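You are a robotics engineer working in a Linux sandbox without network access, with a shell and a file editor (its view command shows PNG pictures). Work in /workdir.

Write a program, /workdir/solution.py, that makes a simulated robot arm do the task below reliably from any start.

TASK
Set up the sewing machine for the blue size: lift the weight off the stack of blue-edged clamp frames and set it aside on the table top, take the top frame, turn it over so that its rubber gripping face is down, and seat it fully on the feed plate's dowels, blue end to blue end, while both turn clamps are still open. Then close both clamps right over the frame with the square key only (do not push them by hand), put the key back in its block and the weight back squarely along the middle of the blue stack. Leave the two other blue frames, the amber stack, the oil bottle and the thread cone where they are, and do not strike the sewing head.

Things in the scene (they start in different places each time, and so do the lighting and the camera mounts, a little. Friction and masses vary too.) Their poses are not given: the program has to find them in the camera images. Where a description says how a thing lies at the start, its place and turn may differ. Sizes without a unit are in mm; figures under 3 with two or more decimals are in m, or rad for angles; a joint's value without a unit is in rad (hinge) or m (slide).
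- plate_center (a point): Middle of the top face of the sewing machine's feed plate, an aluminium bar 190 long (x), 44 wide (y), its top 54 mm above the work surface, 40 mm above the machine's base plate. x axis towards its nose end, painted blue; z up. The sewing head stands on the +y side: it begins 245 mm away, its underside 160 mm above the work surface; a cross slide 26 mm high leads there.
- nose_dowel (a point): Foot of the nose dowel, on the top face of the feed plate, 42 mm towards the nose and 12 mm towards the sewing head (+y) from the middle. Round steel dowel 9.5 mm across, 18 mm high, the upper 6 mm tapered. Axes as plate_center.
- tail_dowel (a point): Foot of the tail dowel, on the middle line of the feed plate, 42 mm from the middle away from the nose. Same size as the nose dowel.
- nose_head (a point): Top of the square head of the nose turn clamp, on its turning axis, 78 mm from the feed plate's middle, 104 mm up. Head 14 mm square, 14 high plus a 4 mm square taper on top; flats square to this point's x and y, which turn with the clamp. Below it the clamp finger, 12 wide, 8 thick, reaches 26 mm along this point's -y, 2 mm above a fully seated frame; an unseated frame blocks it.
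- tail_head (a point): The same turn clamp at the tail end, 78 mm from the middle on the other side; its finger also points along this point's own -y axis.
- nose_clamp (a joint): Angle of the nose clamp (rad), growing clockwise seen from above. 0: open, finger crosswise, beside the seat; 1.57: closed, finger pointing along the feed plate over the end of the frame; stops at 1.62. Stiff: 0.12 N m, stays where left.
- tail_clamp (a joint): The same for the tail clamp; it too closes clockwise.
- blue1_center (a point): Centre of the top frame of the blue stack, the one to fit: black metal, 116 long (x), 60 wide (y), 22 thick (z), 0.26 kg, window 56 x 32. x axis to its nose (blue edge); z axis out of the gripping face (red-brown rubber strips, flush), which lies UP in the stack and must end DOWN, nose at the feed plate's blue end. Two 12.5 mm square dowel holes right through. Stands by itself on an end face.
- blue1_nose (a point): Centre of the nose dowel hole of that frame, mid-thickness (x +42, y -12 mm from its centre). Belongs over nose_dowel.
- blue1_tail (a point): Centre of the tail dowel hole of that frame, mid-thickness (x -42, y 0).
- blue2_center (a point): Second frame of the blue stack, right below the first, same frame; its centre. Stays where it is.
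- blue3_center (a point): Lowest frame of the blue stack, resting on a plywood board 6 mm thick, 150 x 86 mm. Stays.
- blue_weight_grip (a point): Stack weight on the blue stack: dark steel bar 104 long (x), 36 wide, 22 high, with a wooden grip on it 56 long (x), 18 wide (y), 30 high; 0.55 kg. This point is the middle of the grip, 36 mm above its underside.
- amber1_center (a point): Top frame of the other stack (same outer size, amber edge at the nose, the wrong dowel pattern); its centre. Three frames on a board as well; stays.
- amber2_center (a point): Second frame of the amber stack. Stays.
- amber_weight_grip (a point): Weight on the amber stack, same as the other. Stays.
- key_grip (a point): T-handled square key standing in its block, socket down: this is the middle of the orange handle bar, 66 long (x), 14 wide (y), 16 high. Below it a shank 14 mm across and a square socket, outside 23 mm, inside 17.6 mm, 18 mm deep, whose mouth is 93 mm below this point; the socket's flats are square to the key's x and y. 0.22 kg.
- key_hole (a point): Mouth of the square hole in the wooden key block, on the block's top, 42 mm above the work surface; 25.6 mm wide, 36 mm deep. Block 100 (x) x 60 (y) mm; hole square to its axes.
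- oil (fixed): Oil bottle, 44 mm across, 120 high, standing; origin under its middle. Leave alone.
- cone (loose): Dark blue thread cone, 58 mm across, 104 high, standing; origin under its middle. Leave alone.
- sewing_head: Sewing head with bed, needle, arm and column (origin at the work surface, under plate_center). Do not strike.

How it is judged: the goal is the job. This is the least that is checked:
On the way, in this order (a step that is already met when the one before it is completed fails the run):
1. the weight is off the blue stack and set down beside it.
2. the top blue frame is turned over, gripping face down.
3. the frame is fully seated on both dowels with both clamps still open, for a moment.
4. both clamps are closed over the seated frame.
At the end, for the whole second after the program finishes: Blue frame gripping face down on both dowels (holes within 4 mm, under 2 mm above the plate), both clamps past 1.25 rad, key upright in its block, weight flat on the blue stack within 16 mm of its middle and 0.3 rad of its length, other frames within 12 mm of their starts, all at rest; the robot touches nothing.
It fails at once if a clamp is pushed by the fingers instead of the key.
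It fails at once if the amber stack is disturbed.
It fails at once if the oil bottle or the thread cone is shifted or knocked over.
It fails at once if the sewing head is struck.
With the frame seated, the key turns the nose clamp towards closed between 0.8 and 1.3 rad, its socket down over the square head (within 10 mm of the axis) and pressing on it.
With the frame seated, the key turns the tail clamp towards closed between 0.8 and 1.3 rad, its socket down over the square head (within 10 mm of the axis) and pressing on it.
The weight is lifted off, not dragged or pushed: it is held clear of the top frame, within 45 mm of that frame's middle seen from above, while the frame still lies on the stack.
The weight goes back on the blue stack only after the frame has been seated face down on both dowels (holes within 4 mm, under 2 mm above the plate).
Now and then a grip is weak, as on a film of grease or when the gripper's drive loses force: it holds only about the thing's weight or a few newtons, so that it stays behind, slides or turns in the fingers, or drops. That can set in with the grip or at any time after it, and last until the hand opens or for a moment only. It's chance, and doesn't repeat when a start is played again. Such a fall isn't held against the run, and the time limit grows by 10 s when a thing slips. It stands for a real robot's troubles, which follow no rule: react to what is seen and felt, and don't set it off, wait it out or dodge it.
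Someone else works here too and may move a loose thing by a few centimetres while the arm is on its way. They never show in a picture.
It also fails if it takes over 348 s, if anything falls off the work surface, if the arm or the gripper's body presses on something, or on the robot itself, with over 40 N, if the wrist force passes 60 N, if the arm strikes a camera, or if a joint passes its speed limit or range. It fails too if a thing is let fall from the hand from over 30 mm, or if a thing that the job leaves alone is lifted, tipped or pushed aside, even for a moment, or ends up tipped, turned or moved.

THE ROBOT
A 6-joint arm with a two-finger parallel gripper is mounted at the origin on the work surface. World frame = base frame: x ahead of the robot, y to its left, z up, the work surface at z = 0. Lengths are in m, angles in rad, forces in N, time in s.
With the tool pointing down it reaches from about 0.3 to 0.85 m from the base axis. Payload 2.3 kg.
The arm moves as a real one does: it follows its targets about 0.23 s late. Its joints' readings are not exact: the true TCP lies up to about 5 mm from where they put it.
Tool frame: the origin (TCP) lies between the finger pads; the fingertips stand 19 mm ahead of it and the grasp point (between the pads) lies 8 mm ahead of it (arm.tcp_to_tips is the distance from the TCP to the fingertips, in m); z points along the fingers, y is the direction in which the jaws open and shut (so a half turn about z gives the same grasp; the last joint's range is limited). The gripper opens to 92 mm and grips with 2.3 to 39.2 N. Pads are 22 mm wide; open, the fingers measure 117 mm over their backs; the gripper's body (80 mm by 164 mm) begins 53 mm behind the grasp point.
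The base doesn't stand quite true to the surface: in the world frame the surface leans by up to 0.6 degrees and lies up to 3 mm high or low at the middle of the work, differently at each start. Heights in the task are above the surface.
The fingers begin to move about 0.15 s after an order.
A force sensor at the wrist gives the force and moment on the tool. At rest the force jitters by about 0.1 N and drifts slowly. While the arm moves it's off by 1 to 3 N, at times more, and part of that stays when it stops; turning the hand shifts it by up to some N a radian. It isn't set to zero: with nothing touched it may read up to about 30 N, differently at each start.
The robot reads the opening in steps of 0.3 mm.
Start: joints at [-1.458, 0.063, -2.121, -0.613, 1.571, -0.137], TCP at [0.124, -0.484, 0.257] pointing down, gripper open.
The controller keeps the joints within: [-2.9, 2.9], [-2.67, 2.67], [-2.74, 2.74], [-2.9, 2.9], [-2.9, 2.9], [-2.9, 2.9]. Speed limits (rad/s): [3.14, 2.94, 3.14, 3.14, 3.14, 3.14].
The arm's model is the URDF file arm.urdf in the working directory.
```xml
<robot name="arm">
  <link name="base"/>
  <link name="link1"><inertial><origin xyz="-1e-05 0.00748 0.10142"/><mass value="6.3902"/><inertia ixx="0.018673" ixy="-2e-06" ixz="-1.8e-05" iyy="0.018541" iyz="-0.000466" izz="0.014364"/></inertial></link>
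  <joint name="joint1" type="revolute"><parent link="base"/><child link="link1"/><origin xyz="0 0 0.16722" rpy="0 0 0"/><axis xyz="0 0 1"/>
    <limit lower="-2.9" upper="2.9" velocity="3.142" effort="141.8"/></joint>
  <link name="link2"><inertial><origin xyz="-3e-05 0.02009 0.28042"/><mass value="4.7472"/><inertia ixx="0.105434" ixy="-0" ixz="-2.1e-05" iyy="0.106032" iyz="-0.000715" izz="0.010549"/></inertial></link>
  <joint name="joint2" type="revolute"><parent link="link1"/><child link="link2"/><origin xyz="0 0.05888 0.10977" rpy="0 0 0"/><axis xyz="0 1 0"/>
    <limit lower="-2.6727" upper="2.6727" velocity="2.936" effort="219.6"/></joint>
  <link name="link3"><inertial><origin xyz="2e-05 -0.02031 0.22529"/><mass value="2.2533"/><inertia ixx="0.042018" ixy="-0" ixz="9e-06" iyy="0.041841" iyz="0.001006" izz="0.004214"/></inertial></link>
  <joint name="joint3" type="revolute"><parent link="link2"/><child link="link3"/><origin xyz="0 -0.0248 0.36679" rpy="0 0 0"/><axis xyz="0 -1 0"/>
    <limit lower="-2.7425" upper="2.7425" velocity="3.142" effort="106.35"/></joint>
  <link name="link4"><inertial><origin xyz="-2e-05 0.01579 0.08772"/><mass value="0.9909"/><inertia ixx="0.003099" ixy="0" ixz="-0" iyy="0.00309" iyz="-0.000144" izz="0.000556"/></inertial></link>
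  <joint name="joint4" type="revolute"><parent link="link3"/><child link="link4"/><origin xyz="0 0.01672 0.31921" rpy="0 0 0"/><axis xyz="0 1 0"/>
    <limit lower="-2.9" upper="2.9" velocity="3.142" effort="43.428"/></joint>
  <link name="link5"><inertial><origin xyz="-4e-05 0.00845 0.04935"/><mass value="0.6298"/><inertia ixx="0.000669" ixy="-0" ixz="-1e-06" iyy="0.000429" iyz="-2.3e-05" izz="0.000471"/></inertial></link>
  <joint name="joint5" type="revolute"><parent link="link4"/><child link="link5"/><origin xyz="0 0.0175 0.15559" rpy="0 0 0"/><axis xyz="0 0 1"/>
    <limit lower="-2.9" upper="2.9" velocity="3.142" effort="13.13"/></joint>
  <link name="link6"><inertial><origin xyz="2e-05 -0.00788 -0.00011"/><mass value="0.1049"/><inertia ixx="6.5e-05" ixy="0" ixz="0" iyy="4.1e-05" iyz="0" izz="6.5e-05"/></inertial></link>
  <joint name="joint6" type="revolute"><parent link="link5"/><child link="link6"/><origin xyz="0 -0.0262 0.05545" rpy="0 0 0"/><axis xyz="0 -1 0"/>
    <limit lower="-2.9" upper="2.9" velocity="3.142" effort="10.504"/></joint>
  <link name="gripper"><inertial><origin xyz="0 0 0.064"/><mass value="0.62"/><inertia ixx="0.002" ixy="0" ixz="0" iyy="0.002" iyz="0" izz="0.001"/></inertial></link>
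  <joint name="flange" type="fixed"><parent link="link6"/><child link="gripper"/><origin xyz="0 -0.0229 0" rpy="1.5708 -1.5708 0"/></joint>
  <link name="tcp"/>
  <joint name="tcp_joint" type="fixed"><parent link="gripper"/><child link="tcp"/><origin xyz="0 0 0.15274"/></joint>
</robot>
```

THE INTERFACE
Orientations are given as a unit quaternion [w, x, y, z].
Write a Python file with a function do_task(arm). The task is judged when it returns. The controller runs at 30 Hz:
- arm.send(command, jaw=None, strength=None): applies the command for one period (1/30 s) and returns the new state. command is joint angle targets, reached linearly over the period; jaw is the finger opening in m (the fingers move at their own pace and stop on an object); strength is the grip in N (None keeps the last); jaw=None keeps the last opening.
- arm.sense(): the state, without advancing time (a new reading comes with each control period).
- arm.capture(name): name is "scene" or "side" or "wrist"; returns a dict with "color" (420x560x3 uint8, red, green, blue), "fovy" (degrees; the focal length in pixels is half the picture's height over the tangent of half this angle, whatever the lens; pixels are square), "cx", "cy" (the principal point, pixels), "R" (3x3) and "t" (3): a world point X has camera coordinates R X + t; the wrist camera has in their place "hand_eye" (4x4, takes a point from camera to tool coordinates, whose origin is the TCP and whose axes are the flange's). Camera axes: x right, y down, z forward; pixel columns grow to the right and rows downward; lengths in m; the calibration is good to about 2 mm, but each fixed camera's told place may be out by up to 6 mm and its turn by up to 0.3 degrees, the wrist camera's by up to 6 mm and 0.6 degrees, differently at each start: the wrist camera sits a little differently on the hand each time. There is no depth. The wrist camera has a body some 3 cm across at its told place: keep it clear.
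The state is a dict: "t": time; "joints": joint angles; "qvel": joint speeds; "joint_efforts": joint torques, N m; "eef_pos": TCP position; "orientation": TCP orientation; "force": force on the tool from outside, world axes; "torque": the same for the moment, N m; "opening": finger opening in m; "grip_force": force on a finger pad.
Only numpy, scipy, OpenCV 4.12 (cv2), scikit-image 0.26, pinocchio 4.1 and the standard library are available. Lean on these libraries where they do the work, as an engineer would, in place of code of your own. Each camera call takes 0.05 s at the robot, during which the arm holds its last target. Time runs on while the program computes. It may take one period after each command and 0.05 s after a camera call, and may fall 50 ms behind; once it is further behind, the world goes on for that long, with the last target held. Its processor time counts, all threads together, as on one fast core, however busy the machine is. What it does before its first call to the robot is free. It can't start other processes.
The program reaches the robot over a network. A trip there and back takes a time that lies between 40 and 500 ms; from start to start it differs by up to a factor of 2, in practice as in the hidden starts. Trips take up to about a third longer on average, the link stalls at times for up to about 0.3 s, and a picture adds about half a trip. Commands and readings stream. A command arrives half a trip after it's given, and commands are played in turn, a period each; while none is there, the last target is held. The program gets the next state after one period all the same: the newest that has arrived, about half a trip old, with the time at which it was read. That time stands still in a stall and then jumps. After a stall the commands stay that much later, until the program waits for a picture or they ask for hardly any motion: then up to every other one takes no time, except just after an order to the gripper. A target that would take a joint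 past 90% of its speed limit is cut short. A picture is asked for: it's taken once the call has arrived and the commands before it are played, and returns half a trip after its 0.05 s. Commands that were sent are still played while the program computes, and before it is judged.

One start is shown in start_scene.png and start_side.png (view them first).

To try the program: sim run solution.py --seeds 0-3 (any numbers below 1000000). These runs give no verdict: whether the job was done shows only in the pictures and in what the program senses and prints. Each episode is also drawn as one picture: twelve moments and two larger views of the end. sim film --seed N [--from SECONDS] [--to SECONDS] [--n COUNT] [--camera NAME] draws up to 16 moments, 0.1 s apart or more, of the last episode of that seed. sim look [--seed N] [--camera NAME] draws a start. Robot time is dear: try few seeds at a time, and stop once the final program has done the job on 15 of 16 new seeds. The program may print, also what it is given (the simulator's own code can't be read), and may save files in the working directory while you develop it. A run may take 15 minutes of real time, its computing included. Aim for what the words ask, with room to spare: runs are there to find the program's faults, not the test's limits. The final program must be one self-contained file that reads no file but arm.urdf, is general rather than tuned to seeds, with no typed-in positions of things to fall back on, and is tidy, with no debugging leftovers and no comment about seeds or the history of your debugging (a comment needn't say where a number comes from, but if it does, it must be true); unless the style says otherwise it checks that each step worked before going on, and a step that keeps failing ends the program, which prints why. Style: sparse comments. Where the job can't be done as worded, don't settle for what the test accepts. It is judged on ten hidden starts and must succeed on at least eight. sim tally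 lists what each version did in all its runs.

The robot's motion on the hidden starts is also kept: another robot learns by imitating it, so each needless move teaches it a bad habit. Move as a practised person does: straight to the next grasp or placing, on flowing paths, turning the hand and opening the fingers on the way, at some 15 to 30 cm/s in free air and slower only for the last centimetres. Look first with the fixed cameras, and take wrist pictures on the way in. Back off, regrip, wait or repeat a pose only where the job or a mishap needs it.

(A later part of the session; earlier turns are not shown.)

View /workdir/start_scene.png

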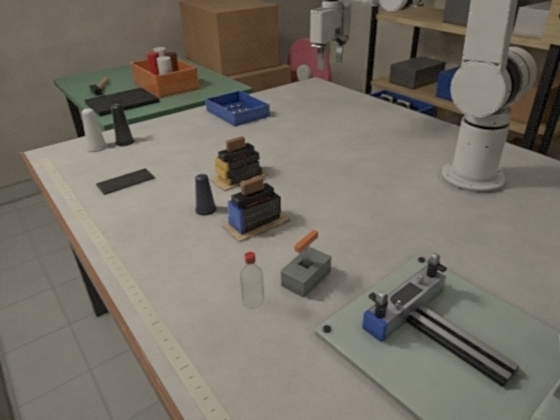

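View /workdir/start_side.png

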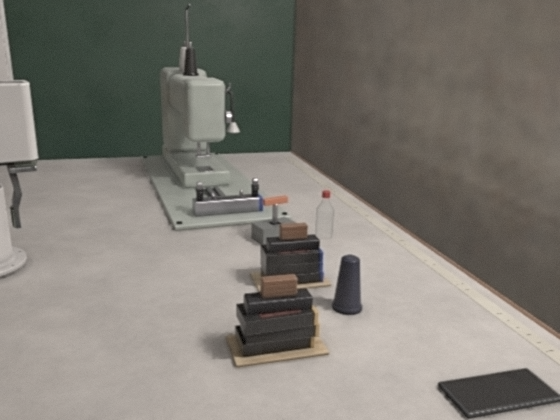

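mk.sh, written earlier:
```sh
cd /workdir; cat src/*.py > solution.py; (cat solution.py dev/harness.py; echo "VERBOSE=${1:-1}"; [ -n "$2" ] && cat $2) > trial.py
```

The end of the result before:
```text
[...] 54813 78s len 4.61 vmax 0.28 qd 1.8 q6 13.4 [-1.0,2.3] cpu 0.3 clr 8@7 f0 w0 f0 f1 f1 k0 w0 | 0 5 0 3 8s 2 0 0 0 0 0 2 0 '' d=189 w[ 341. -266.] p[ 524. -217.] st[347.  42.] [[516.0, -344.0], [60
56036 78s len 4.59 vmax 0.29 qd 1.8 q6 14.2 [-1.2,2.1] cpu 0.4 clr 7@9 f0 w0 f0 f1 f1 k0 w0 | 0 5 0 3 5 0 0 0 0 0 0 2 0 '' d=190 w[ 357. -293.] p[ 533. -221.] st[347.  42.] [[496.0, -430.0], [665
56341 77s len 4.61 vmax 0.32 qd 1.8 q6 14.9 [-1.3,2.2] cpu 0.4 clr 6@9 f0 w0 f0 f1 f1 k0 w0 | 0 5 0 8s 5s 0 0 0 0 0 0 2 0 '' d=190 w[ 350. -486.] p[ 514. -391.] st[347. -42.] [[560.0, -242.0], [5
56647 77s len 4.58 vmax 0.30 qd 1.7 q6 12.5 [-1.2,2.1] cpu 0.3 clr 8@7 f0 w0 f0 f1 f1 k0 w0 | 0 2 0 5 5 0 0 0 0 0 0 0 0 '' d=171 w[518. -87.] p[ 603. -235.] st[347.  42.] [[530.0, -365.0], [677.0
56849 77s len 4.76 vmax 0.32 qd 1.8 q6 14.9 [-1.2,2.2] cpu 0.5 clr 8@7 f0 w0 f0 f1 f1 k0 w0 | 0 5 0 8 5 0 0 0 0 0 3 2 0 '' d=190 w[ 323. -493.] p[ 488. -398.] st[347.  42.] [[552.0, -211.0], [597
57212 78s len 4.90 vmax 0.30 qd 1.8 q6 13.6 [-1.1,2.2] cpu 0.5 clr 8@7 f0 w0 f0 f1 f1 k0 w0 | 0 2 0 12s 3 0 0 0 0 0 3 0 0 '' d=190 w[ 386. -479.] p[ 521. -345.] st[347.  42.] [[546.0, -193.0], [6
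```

```bash
cd /workdir && sed -i 's/TURNING_ROOM = 0.22/TURNING_ROOM = 0.265/' src/f_job.py && sh dev/mk.sh 0; python dev/dry.py | sed 's/f0 w0 f0 f1 f1 k0 w0//' | cut -c1-160 > /tmp/d.txt; cat /tmp/d.txt
```

```text
g0 78s len 4.62 vmax 0.30 qd 1.8 q6 13.2 [-1.0,2.3] cpu 0.2 clr 6@9  | 0 2 0 8 8 0 0 0 0 0 3 0 0 '' d=170 w[ 383. -482.] p[ 503. -361.] st[347.  42.] [[547.0, -
g1 79s len 4.72 vmax 0.30 qd 1.7 q6 14.0 [-1.3,2.0] cpu 0.3 clr 6@9  | 0 2 0 8s 8 0 0 0 0 0 3 0 0 '' d=190 w[ 327. -519.] p[ 461. -385.] st[350.  -0.] [[531.0, 
g2 77s len 4.66 vmax 0.30 qd 1.6 q6 15.0 [-1.1,2.7] cpu 0.4 clr 8@7  | 0 2 0 3 5 0 0 0 0 0 3 0 0 '' d=190 w[ 306. -527.] p[ 471. -432.] st[379. -93.] [[586.0, -
g3 76s len 4.26 vmax 0.28 qd 1.8 q6 14.5 [-1.1,2.2] cpu 0.2 clr 6@9  | 0 2 0 2 5 2 0 0 0 0 0 0 0 '' d=170 w[ 373. -219.] p[ 458. -366.] st[387.  47.] [[621.0, -
g4 77s len 4.76 vmax 0.30 qd 1.8 q6 14.8 [-1.1,2.6] cpu 0.2 clr 8@7  | 0 2 0 12s 8s 2 0 0 0 0 3 0 0 '' d=190 w[ 386. -484.] p[ 536. -368.] st[387.  47.] [[544.0
g5 78s len 4.47 vmax 0.28 qd 1.8 q6 13.0 [-1.1,2.2] cpu 0.2 clr 6@9  | 0 5 0 3 5 2 0 0 0 0 0 2 0 '' d=189 w[ 358. -232.] p[ 541. -183.] st[387.  47.] [[494.0, -
g6 79s len 5.05 vmax 0.29 qd 1.8 q6 14.1 [-1.1,2.2] cpu 0.6 clr 8@7  | 0 2 0 3 0 0 0 0 0 0 0 0 0 '' d=290 w[ 364. -304.] p[ 632. -193.] st[427. -51.] [[548.0, -
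g7 79s len 4.91 vmax 0.32 qd 1.7 q6 14.9 [-1.3,2.2] cpu 0.3 clr 6@9  | 0 5 0 8 8 2 0 0 0 0 3 2 0 '' d=190 w[ 324. -470.] p[ 488. -375.] st[347.  42.] [[553.0, -
g15 78s len 4.86 vmax 0.32 qd 1.8 q6 13.6 [-1.2,2.1] cpu 0.2 clr 7@9  | 0 5 0 12s 3 0 0 0 0 0 3 2 0 '' d=190 w[ 331. -447.] p[ 514. -397.] st[340.  83.] [[531.0
g16 78s len 4.58 vmax 0.29 qd 1.8 q6 14.2 [-1.1,2.2] cpu 0.2 clr 8@7  | 0 5 0 3 5 2 0 0 0 0 0 2 0 '' d=191 w[ 405. -249.] p[ 581. -176.] st[347.  42.] [[501.0, 
g17 77s len 4.53 vmax 0.30 qd 1.8 q6 13.5 [-1.2,2.1] cpu 0.4 clr 8@7  | 0 3 0 3 5 0 0 0 0 0 0 0 0 '' d=191 w[ 398. -327.] p[ 533. -192.] st[347.  42.] [[558.0, 
g18 78s len 4.72 vmax 0.31 qd 1.7 q6 14.7 [-1.3,2.2] cpu 0.4 clr 6@9  | 0 5 0 5 12s 0 0 0 0 0 3 2 0 '' d=190 w[ 318. -460.] p[ 482. -365.] st[347. -42.] [[551.0
g19 78s len 4.72 vmax 0.30 qd 1.8 q6 13.1 [-1.1,2.2] cpu 0.2 clr 7@9  | 0 5 0 3 12s 0 0 0 0 0 0 2 0 '' d=190 w[ 448. -228.] p[ 623. -155.] st[347.  42.] [[509.0
g20 77s len 4.54 vmax 0.30 qd 1.8 q6 12.8 [-1.2,2.2] cpu 0.2 clr 8@7  | 0 5 0 3 5 0 0 0 0 0 0 2 0 '' d=190 w[ 452. -233.] p[ 627. -160.] st[347.  42.] [[500.0, 
g21 79s len 4.93 vmax 0.33 qd 1.7 q6 14.5 [-1.1,2.2] cpu 0.6 clr 8@7  | 0 5 0 3 8 0 0 0 0 0 3 2 0 '' d=191 w[ 295. -512.] p[ 479. -462.] st[427. -51.] [[601.0, 
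g22 78s len 4.68 vmax 0.33 qd 1.7 q6 14.9 [-1.3,2.1] cpu 0.4 clr 6@9  | 0 5 0 5 5 0 0 0 0 0 3 2 0 '' d=190 w[ 352. -507.] p[ 517. -412.] st[ 418. -102.] [[604.0
g23 78s len 4.82 vmax 0.29 qd 1.8 q6 14.8 [-1.3,2.2] cpu 0.2 clr 8@7  | 0 5 0 12s 8s 2 0 0 0 0 5 5 0 '' d=170 w[ 357. -247.] p[ 492. -350.] st[387.  47.] [[530.
g24 79s len 4.87 vmax 0.30 qd 1.8 q6 12.5 [-1.1,2.2] cpu 0.5 clr 7@9  | 0 8 0 0 2 0 0 0 0 0 0 5 0 '' d=270 w[ 353. -316.] p[ 614. -246.] st[427. -51.] [[529.0, 
g25 78s len 4.55 vmax 0.29 qd 1.8 q6 13.8 [-1.2,2.1] cpu 0.2 clr 8@7  | 0 5 0 3 3 0 0 0 0 0 0 2 0 '' d=190 w[ 351. -300.] p[ 515. -205.] st[347.  42.] [[523.0, 
g26 79s len 5.10 vmax 0.38 qd 1.7 q6 13.8 [-1.3,2.1] cpu 0.3 clr 6@9  | 0 8s 3 2 2 0 0 0 0 0 0 8 0 '' d=350 w[ 317. -383.] p[ 620. -208.] st[ 418. -102.] [[505.
g27 78s len 4.57 vmax 0.30 qd 1.8 q6 12.8 [-1.0,2.3] cpu 0.2 clr 7@9  | 0 3 0 3 12s 2 0 0 0 0 0 0 0 '' d=190 w[ 404. -248.] p[ 568. -153.] st[347.  42.] [[496.0
g28 78s len 4.48 vmax 0.30 qd 1.7 q6 13.4 [-1.3,2.1] cpu 0.3 clr 6@9  | 0 2 0 3 8 0 0 0 0 0 3 0 0 '' d=170 w[ 344. -475.] p[ 429. -328.] st[ 365. -137.] [[562.0
g29 78s len 4.55 vmax 0.29 qd 1.8 q6 13.5 [-1.1,2.2] cpu 0.6 clr 7@9  | 0 2 0 5 8s 2 0 0 0 0 0 0 0 '' d=210 w[ 371. -313.] p[ 553. -208.] st[427. -51.] [[535.0,
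g30 78s len 4.74 vmax 0.32 qd 1.8 q6 14.0 [-1.2,2.1] cpu 0.5 clr 8@7  | 0 5 0 8 5 0 0 0 0 0 3 2 0 '' d=190 w[ 351. -423.] p[ 526. -350.] st[347. -42.] [[561.0, 
g31 79s len 5.07 vmax 0.33 qd 1.7 q6 14.3 [-1.2,2.1] cpu 0.3 clr 8@7  | 0 5 0 12s 8 0 0 0 0 0 3 2 0 '' d=190 w[ 382. -467.] p[ 547. -372.] st[390.  -0.] [[565.0
g32 78s len 4.79 vmax 0.32 qd 1.8 q6 14.2 [-1.1,2.2] cpu 0.2 clr 8@7  | 0 5 0 12s 5 0 0 0 0 0 3 2 0 '' d=189 w[ 362. -426.] p[ 537. -354.] st[387.  47.] [[551.0
g33 75s len 4.27 vmax 0.29 qd 1.4 q6 12.1 [-1.2,2.6] cpu 0.4 clr 8@7  | 0 2 0 8 3 0 0 0 0 2 0 0 0 '' d=170 w[ 413. -239.] p[ 533. -360.] st[347.  42.] [[598.0, 
g34 77s len 4.44 vmax 0.28 qd 1.8 q6 11.7 [-1.1,2.2] cpu 0.2 clr 8@7  | 0 5 0 3 12s 0 0 0 0 2 0 2 0 '' d=190 w[ 455. -199.] p[ 645. -199.] st[347.  42.] [[509.0
g35 78s len 4.75 vmax 0.29 qd 1.8 q6 13.5 [-1.2,2.6] cpu 0.4 clr 8@7  | 0 2 0 2 2 0 0 0 0 2 0 0 0 '' d=269 w[ 339. -301.] p[ 599. -231.] st[427. -51.] [[491.0, 
g36 78s len 4.69 vmax 0.29 qd 1.8 q6 12.5 [-1.1,2.2] cpu 0.2 clr 8@7  | 0 5 0 3 5s 2 0 0 0 0 0 2 0 '' d=210 w[ 433. -227.] p[ 641. -200.] st[387.  47.] [[552.0,
g37 77s len 4.70 vmax 0.32 qd 1.5 q6 12.2 [-1.1,2.6] cpu 0.3 clr 8@7  | 0 5 0 12s 8 2 0 0 0 2 3 2 0 '' d=191 w[ 347. -457.] p[ 523. -384.] st[347.  42.] [[548.0
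g38 79s len 4.85 vmax 0.32 qd 1.7 q6 14.2 [-1.0,2.2] cpu 0.5 clr 8@7  | 0 5 0 8 8 0 0 0 0 0 3 2 0 '' d=190 w[ 349. -438.] p[ 533. -389.] st[427. -51.] [[599.0, 
52490 79s len 4.89 vmax 0.30 qd 1.7 q6 13.7 [-1.0,2.3] cpu 0.6 clr 8@7  | 0 2 0 2 5 0 0 0 0 0 3 0 0 '' d=190 w[ 330. -498.] p[ 495. -403.] st[387. -47.] [[585.0
53972 79s len 4.87 vmax 0.32 qd 1.7 q6 13.8 [-1.1,2.2] cpu 0.6 clr 6@9  | 0 8 0 3 3 0 0 0 0 0 0 8 0 '' d=290 w[ 337. -352.] p[ 605. -241.] st[ 418. -102.] [[523
54293 80s len 5.14 vmax 0.32 qd 1.7 q6 13.4 [-1.2,2.1] cpu 0.6 clr 7@9  | 0 8 0 3 3 0 0 0 0 0 0 8 0 '' d=349 w[ 289. -373.] p[ 566. -160.] st[379. -93.] [[470.0
54813 78s len 4.61 vmax 0.28 qd 1.8 q6 13.4 [-1.0,2.3] cpu 0.3 clr 8@7  | 0 5 0 3 8s 2 0 0 0 0 0 2 0 '' d=189 w[ 341. -266.] p[ 524. -217.] st[347.  42.] [[516.
56036 78s len 4.59 vmax 0.29 qd 1.8 q6 14.2 [-1.2,2.1] cpu 0.4 clr 7@9  | 0 5 0 3 5 0 0 0 0 0 0 2 0 '' d=190 w[ 357. -293.] p[ 533. -221.] st[347.  42.] [[496.0
56341 77s len 4.61 vmax 0.32 qd 1.8 q6 14.9 [-1.3,2.2] cpu 0.3 clr 6@9  | 0 5 0 8s 5s 0 0 0 0 0 0 2 0 '' d=190 w[ 350. -486.] p[ 514. -391.] st[347. -42.] [[560
56647 78s len 4.78 vmax 0.28 qd 1.7 q6 12.6 [-1.2,2.1] cpu 0.3 clr 8@7  | 0 5 0 3 5 0 0 0 0 0 0 2 0 '' d=191 w[ 414. -210.] p[ 603. -235.] st[347.  42.] [[530.0
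56849 77s len 4.76 vmax 0.32 qd 1.8 q6 14.9 [-1.2,2.2] cpu 0.5 clr 8@7  | 0 5 0 8 5 0 0 0 0 0 3 2 0 '' d=190 w[ 323. -493.] p[ 488. -398.] st[347.  42.] [[552.0
57212 78s len 4.90 vmax 0.30 qd 1.8 q6 13.6 [-1.1,2.2] cpu 0.5 clr 8@7  | 0 2 0 12s 3 0 0 0 0 0 3 0 0 '' d=190 w[ 386. -479.] p[ 521. -345.] st[347.  42.] [[546
```

```bash
cd /workdir && rm -rf src_bak_ring && awk 'length>120' solution.py; md5sum solution.py; sim run solution.py --seeds 200-203 2>&1 | tail -60
```

```text
6746e226959d0a5ac41a69b11cbc0081  solution.py
seed 200: ran (75.98 s, 0.76 s of it while the program computed)
  peaks (forces smoothed over 0.04 s; joint_speed as a share of its limit): {'wrist_N': 22.92, 'joint_speed': 0.53}
  printed:
    The machine is set up.
seed 201: ran (73.75 s, 0.9 s of it while the program computed)
  peaks (forces smoothed over 0.04 s; joint_speed as a share of its limit): {'wrist_N': 23.31, 'joint_speed': 0.53}
  printed:
    The machine is set up.
seed 202: ran (80.4 s, 2.19 s of it while the program computed)
  peaks (forces smoothed over 0.04 s; joint_speed as a share of its limit): {'wrist_N': 18.73, 'joint_speed': 0.53}
  printed:
    park weight: the weight slipped out of the fingers
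    The machine is set up.
seed 203: ran (86.09 s, 0.88 s of it while the program computed)
  peaks (forces smoothed over 0.04 s; joint_speed as a share of its limit): {'wrist_N': 21.74, 'joint_speed': 0.54}
  printed:
    seat frame: the frame has turned too far in the fingers
    The machine is set up.
seed 200 drawn, picture: /workdir/pics/film_77_200.png
seed 201 drawn, picture: /workdir/pics/film_77_201.png
seed 202 drawn, picture: /workdir/pics/film_77_202.png
seed 203 drawn, picture: /workdir/pics/film_77_203.png
4 run
```

View /workdir/pics/film_77_203.png

```bash
cd /workdir && sim film --help; sim film --seed 203 --from 24 --to 44 --n 16
```

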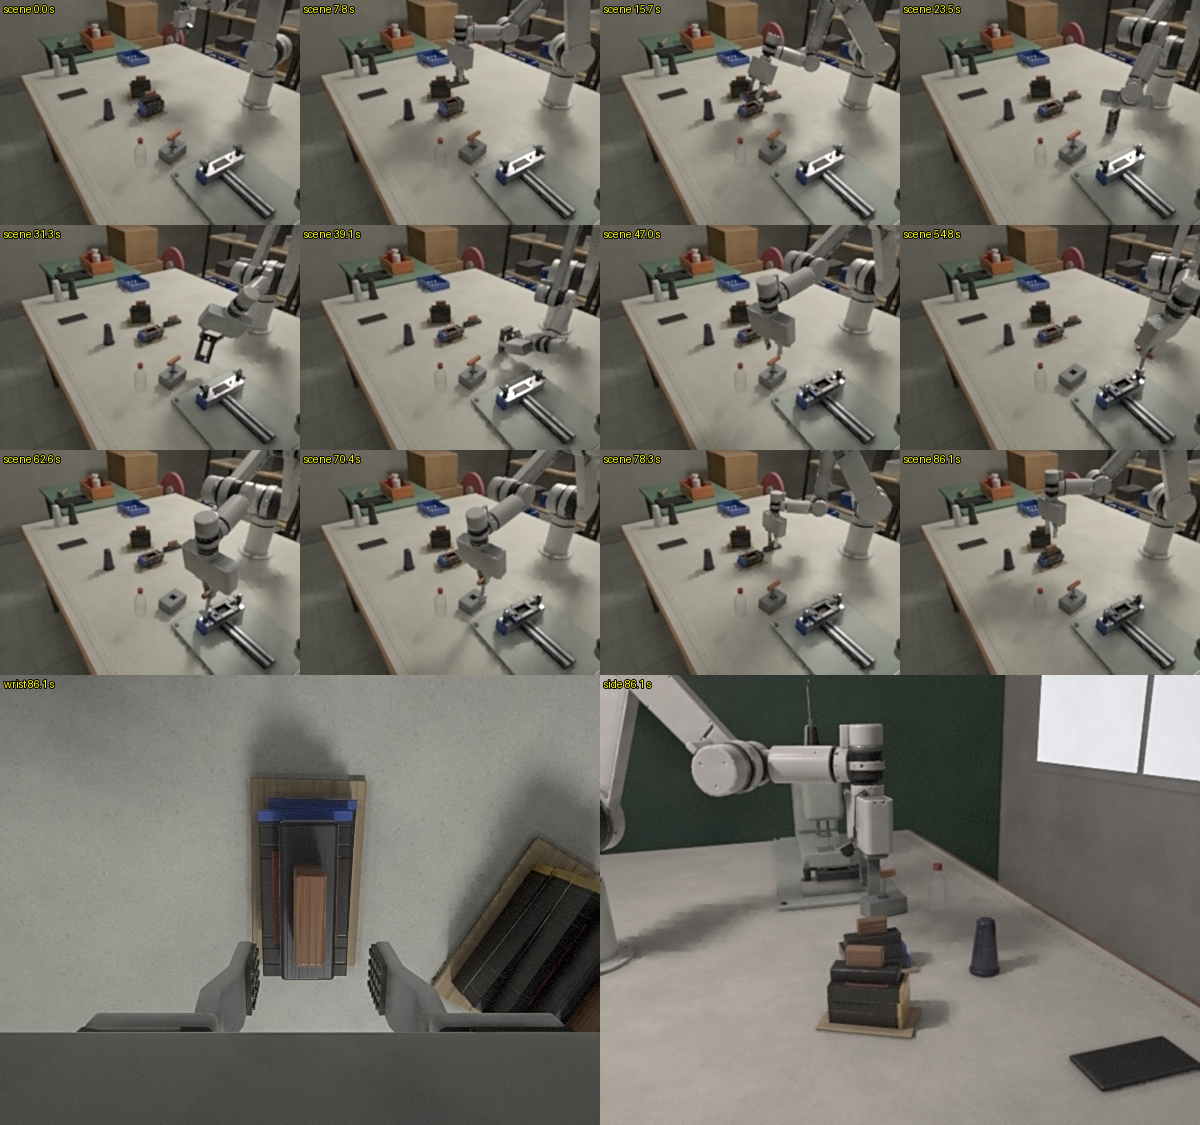

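```text
usage: sim film [-h] [--seed SEED] [--from START] [--to STOP] [--n N]
                [--camera CAMERA]

options:
  -h, --help       show this help message and exit
  --seed SEED
  --from START
  --to STOP
  --n N
  --camera CAMERA
picture: /workdir/pics/part_5_203.png
```

View /workdir/pics/part_5_203.png

```bash
cd /workdir && cat > dev/chk.py <<'E'
import sys,subprocess,glob,cv2,numpy as np,os
rows=[]
for a in sys.argv[1:]:
    s,T=a.split(':');T=float(T)
    o=subprocess.run(f'sim film --seed {s} --from {T-21.5} --to {T-18.5} --n 4 --camera wrist',shell=True,capture_output=True,text=True).stdout.split()[-1]
    w=cv2.imread(o);f=cv2.imread(max(glob.glob(f'pics/film_*_{s}.png'),key=os.path.getmtime))
    if w.shape[0]>w.shape[1]*.5:h=w.shape[0]//2;w=np.hstack([w[:h],w[h:2*h]])
    r=np.hstack([cv2.resize(x,(int(x.shape[1]*270/x.shape[0]),270),interpolation=cv2.INTER_AREA) for x in(w,f[675:])]);cv2.putText(r,s,(5,260),0,.9,(0,255,255),2);rows.append(r)
cv2.imwrite('pics/z.png',np.vstack(rows))
E
python dev/chk.py 200:76 201:73.7 202:80.4 203:86.1
```

View /workdir/pics/z.png

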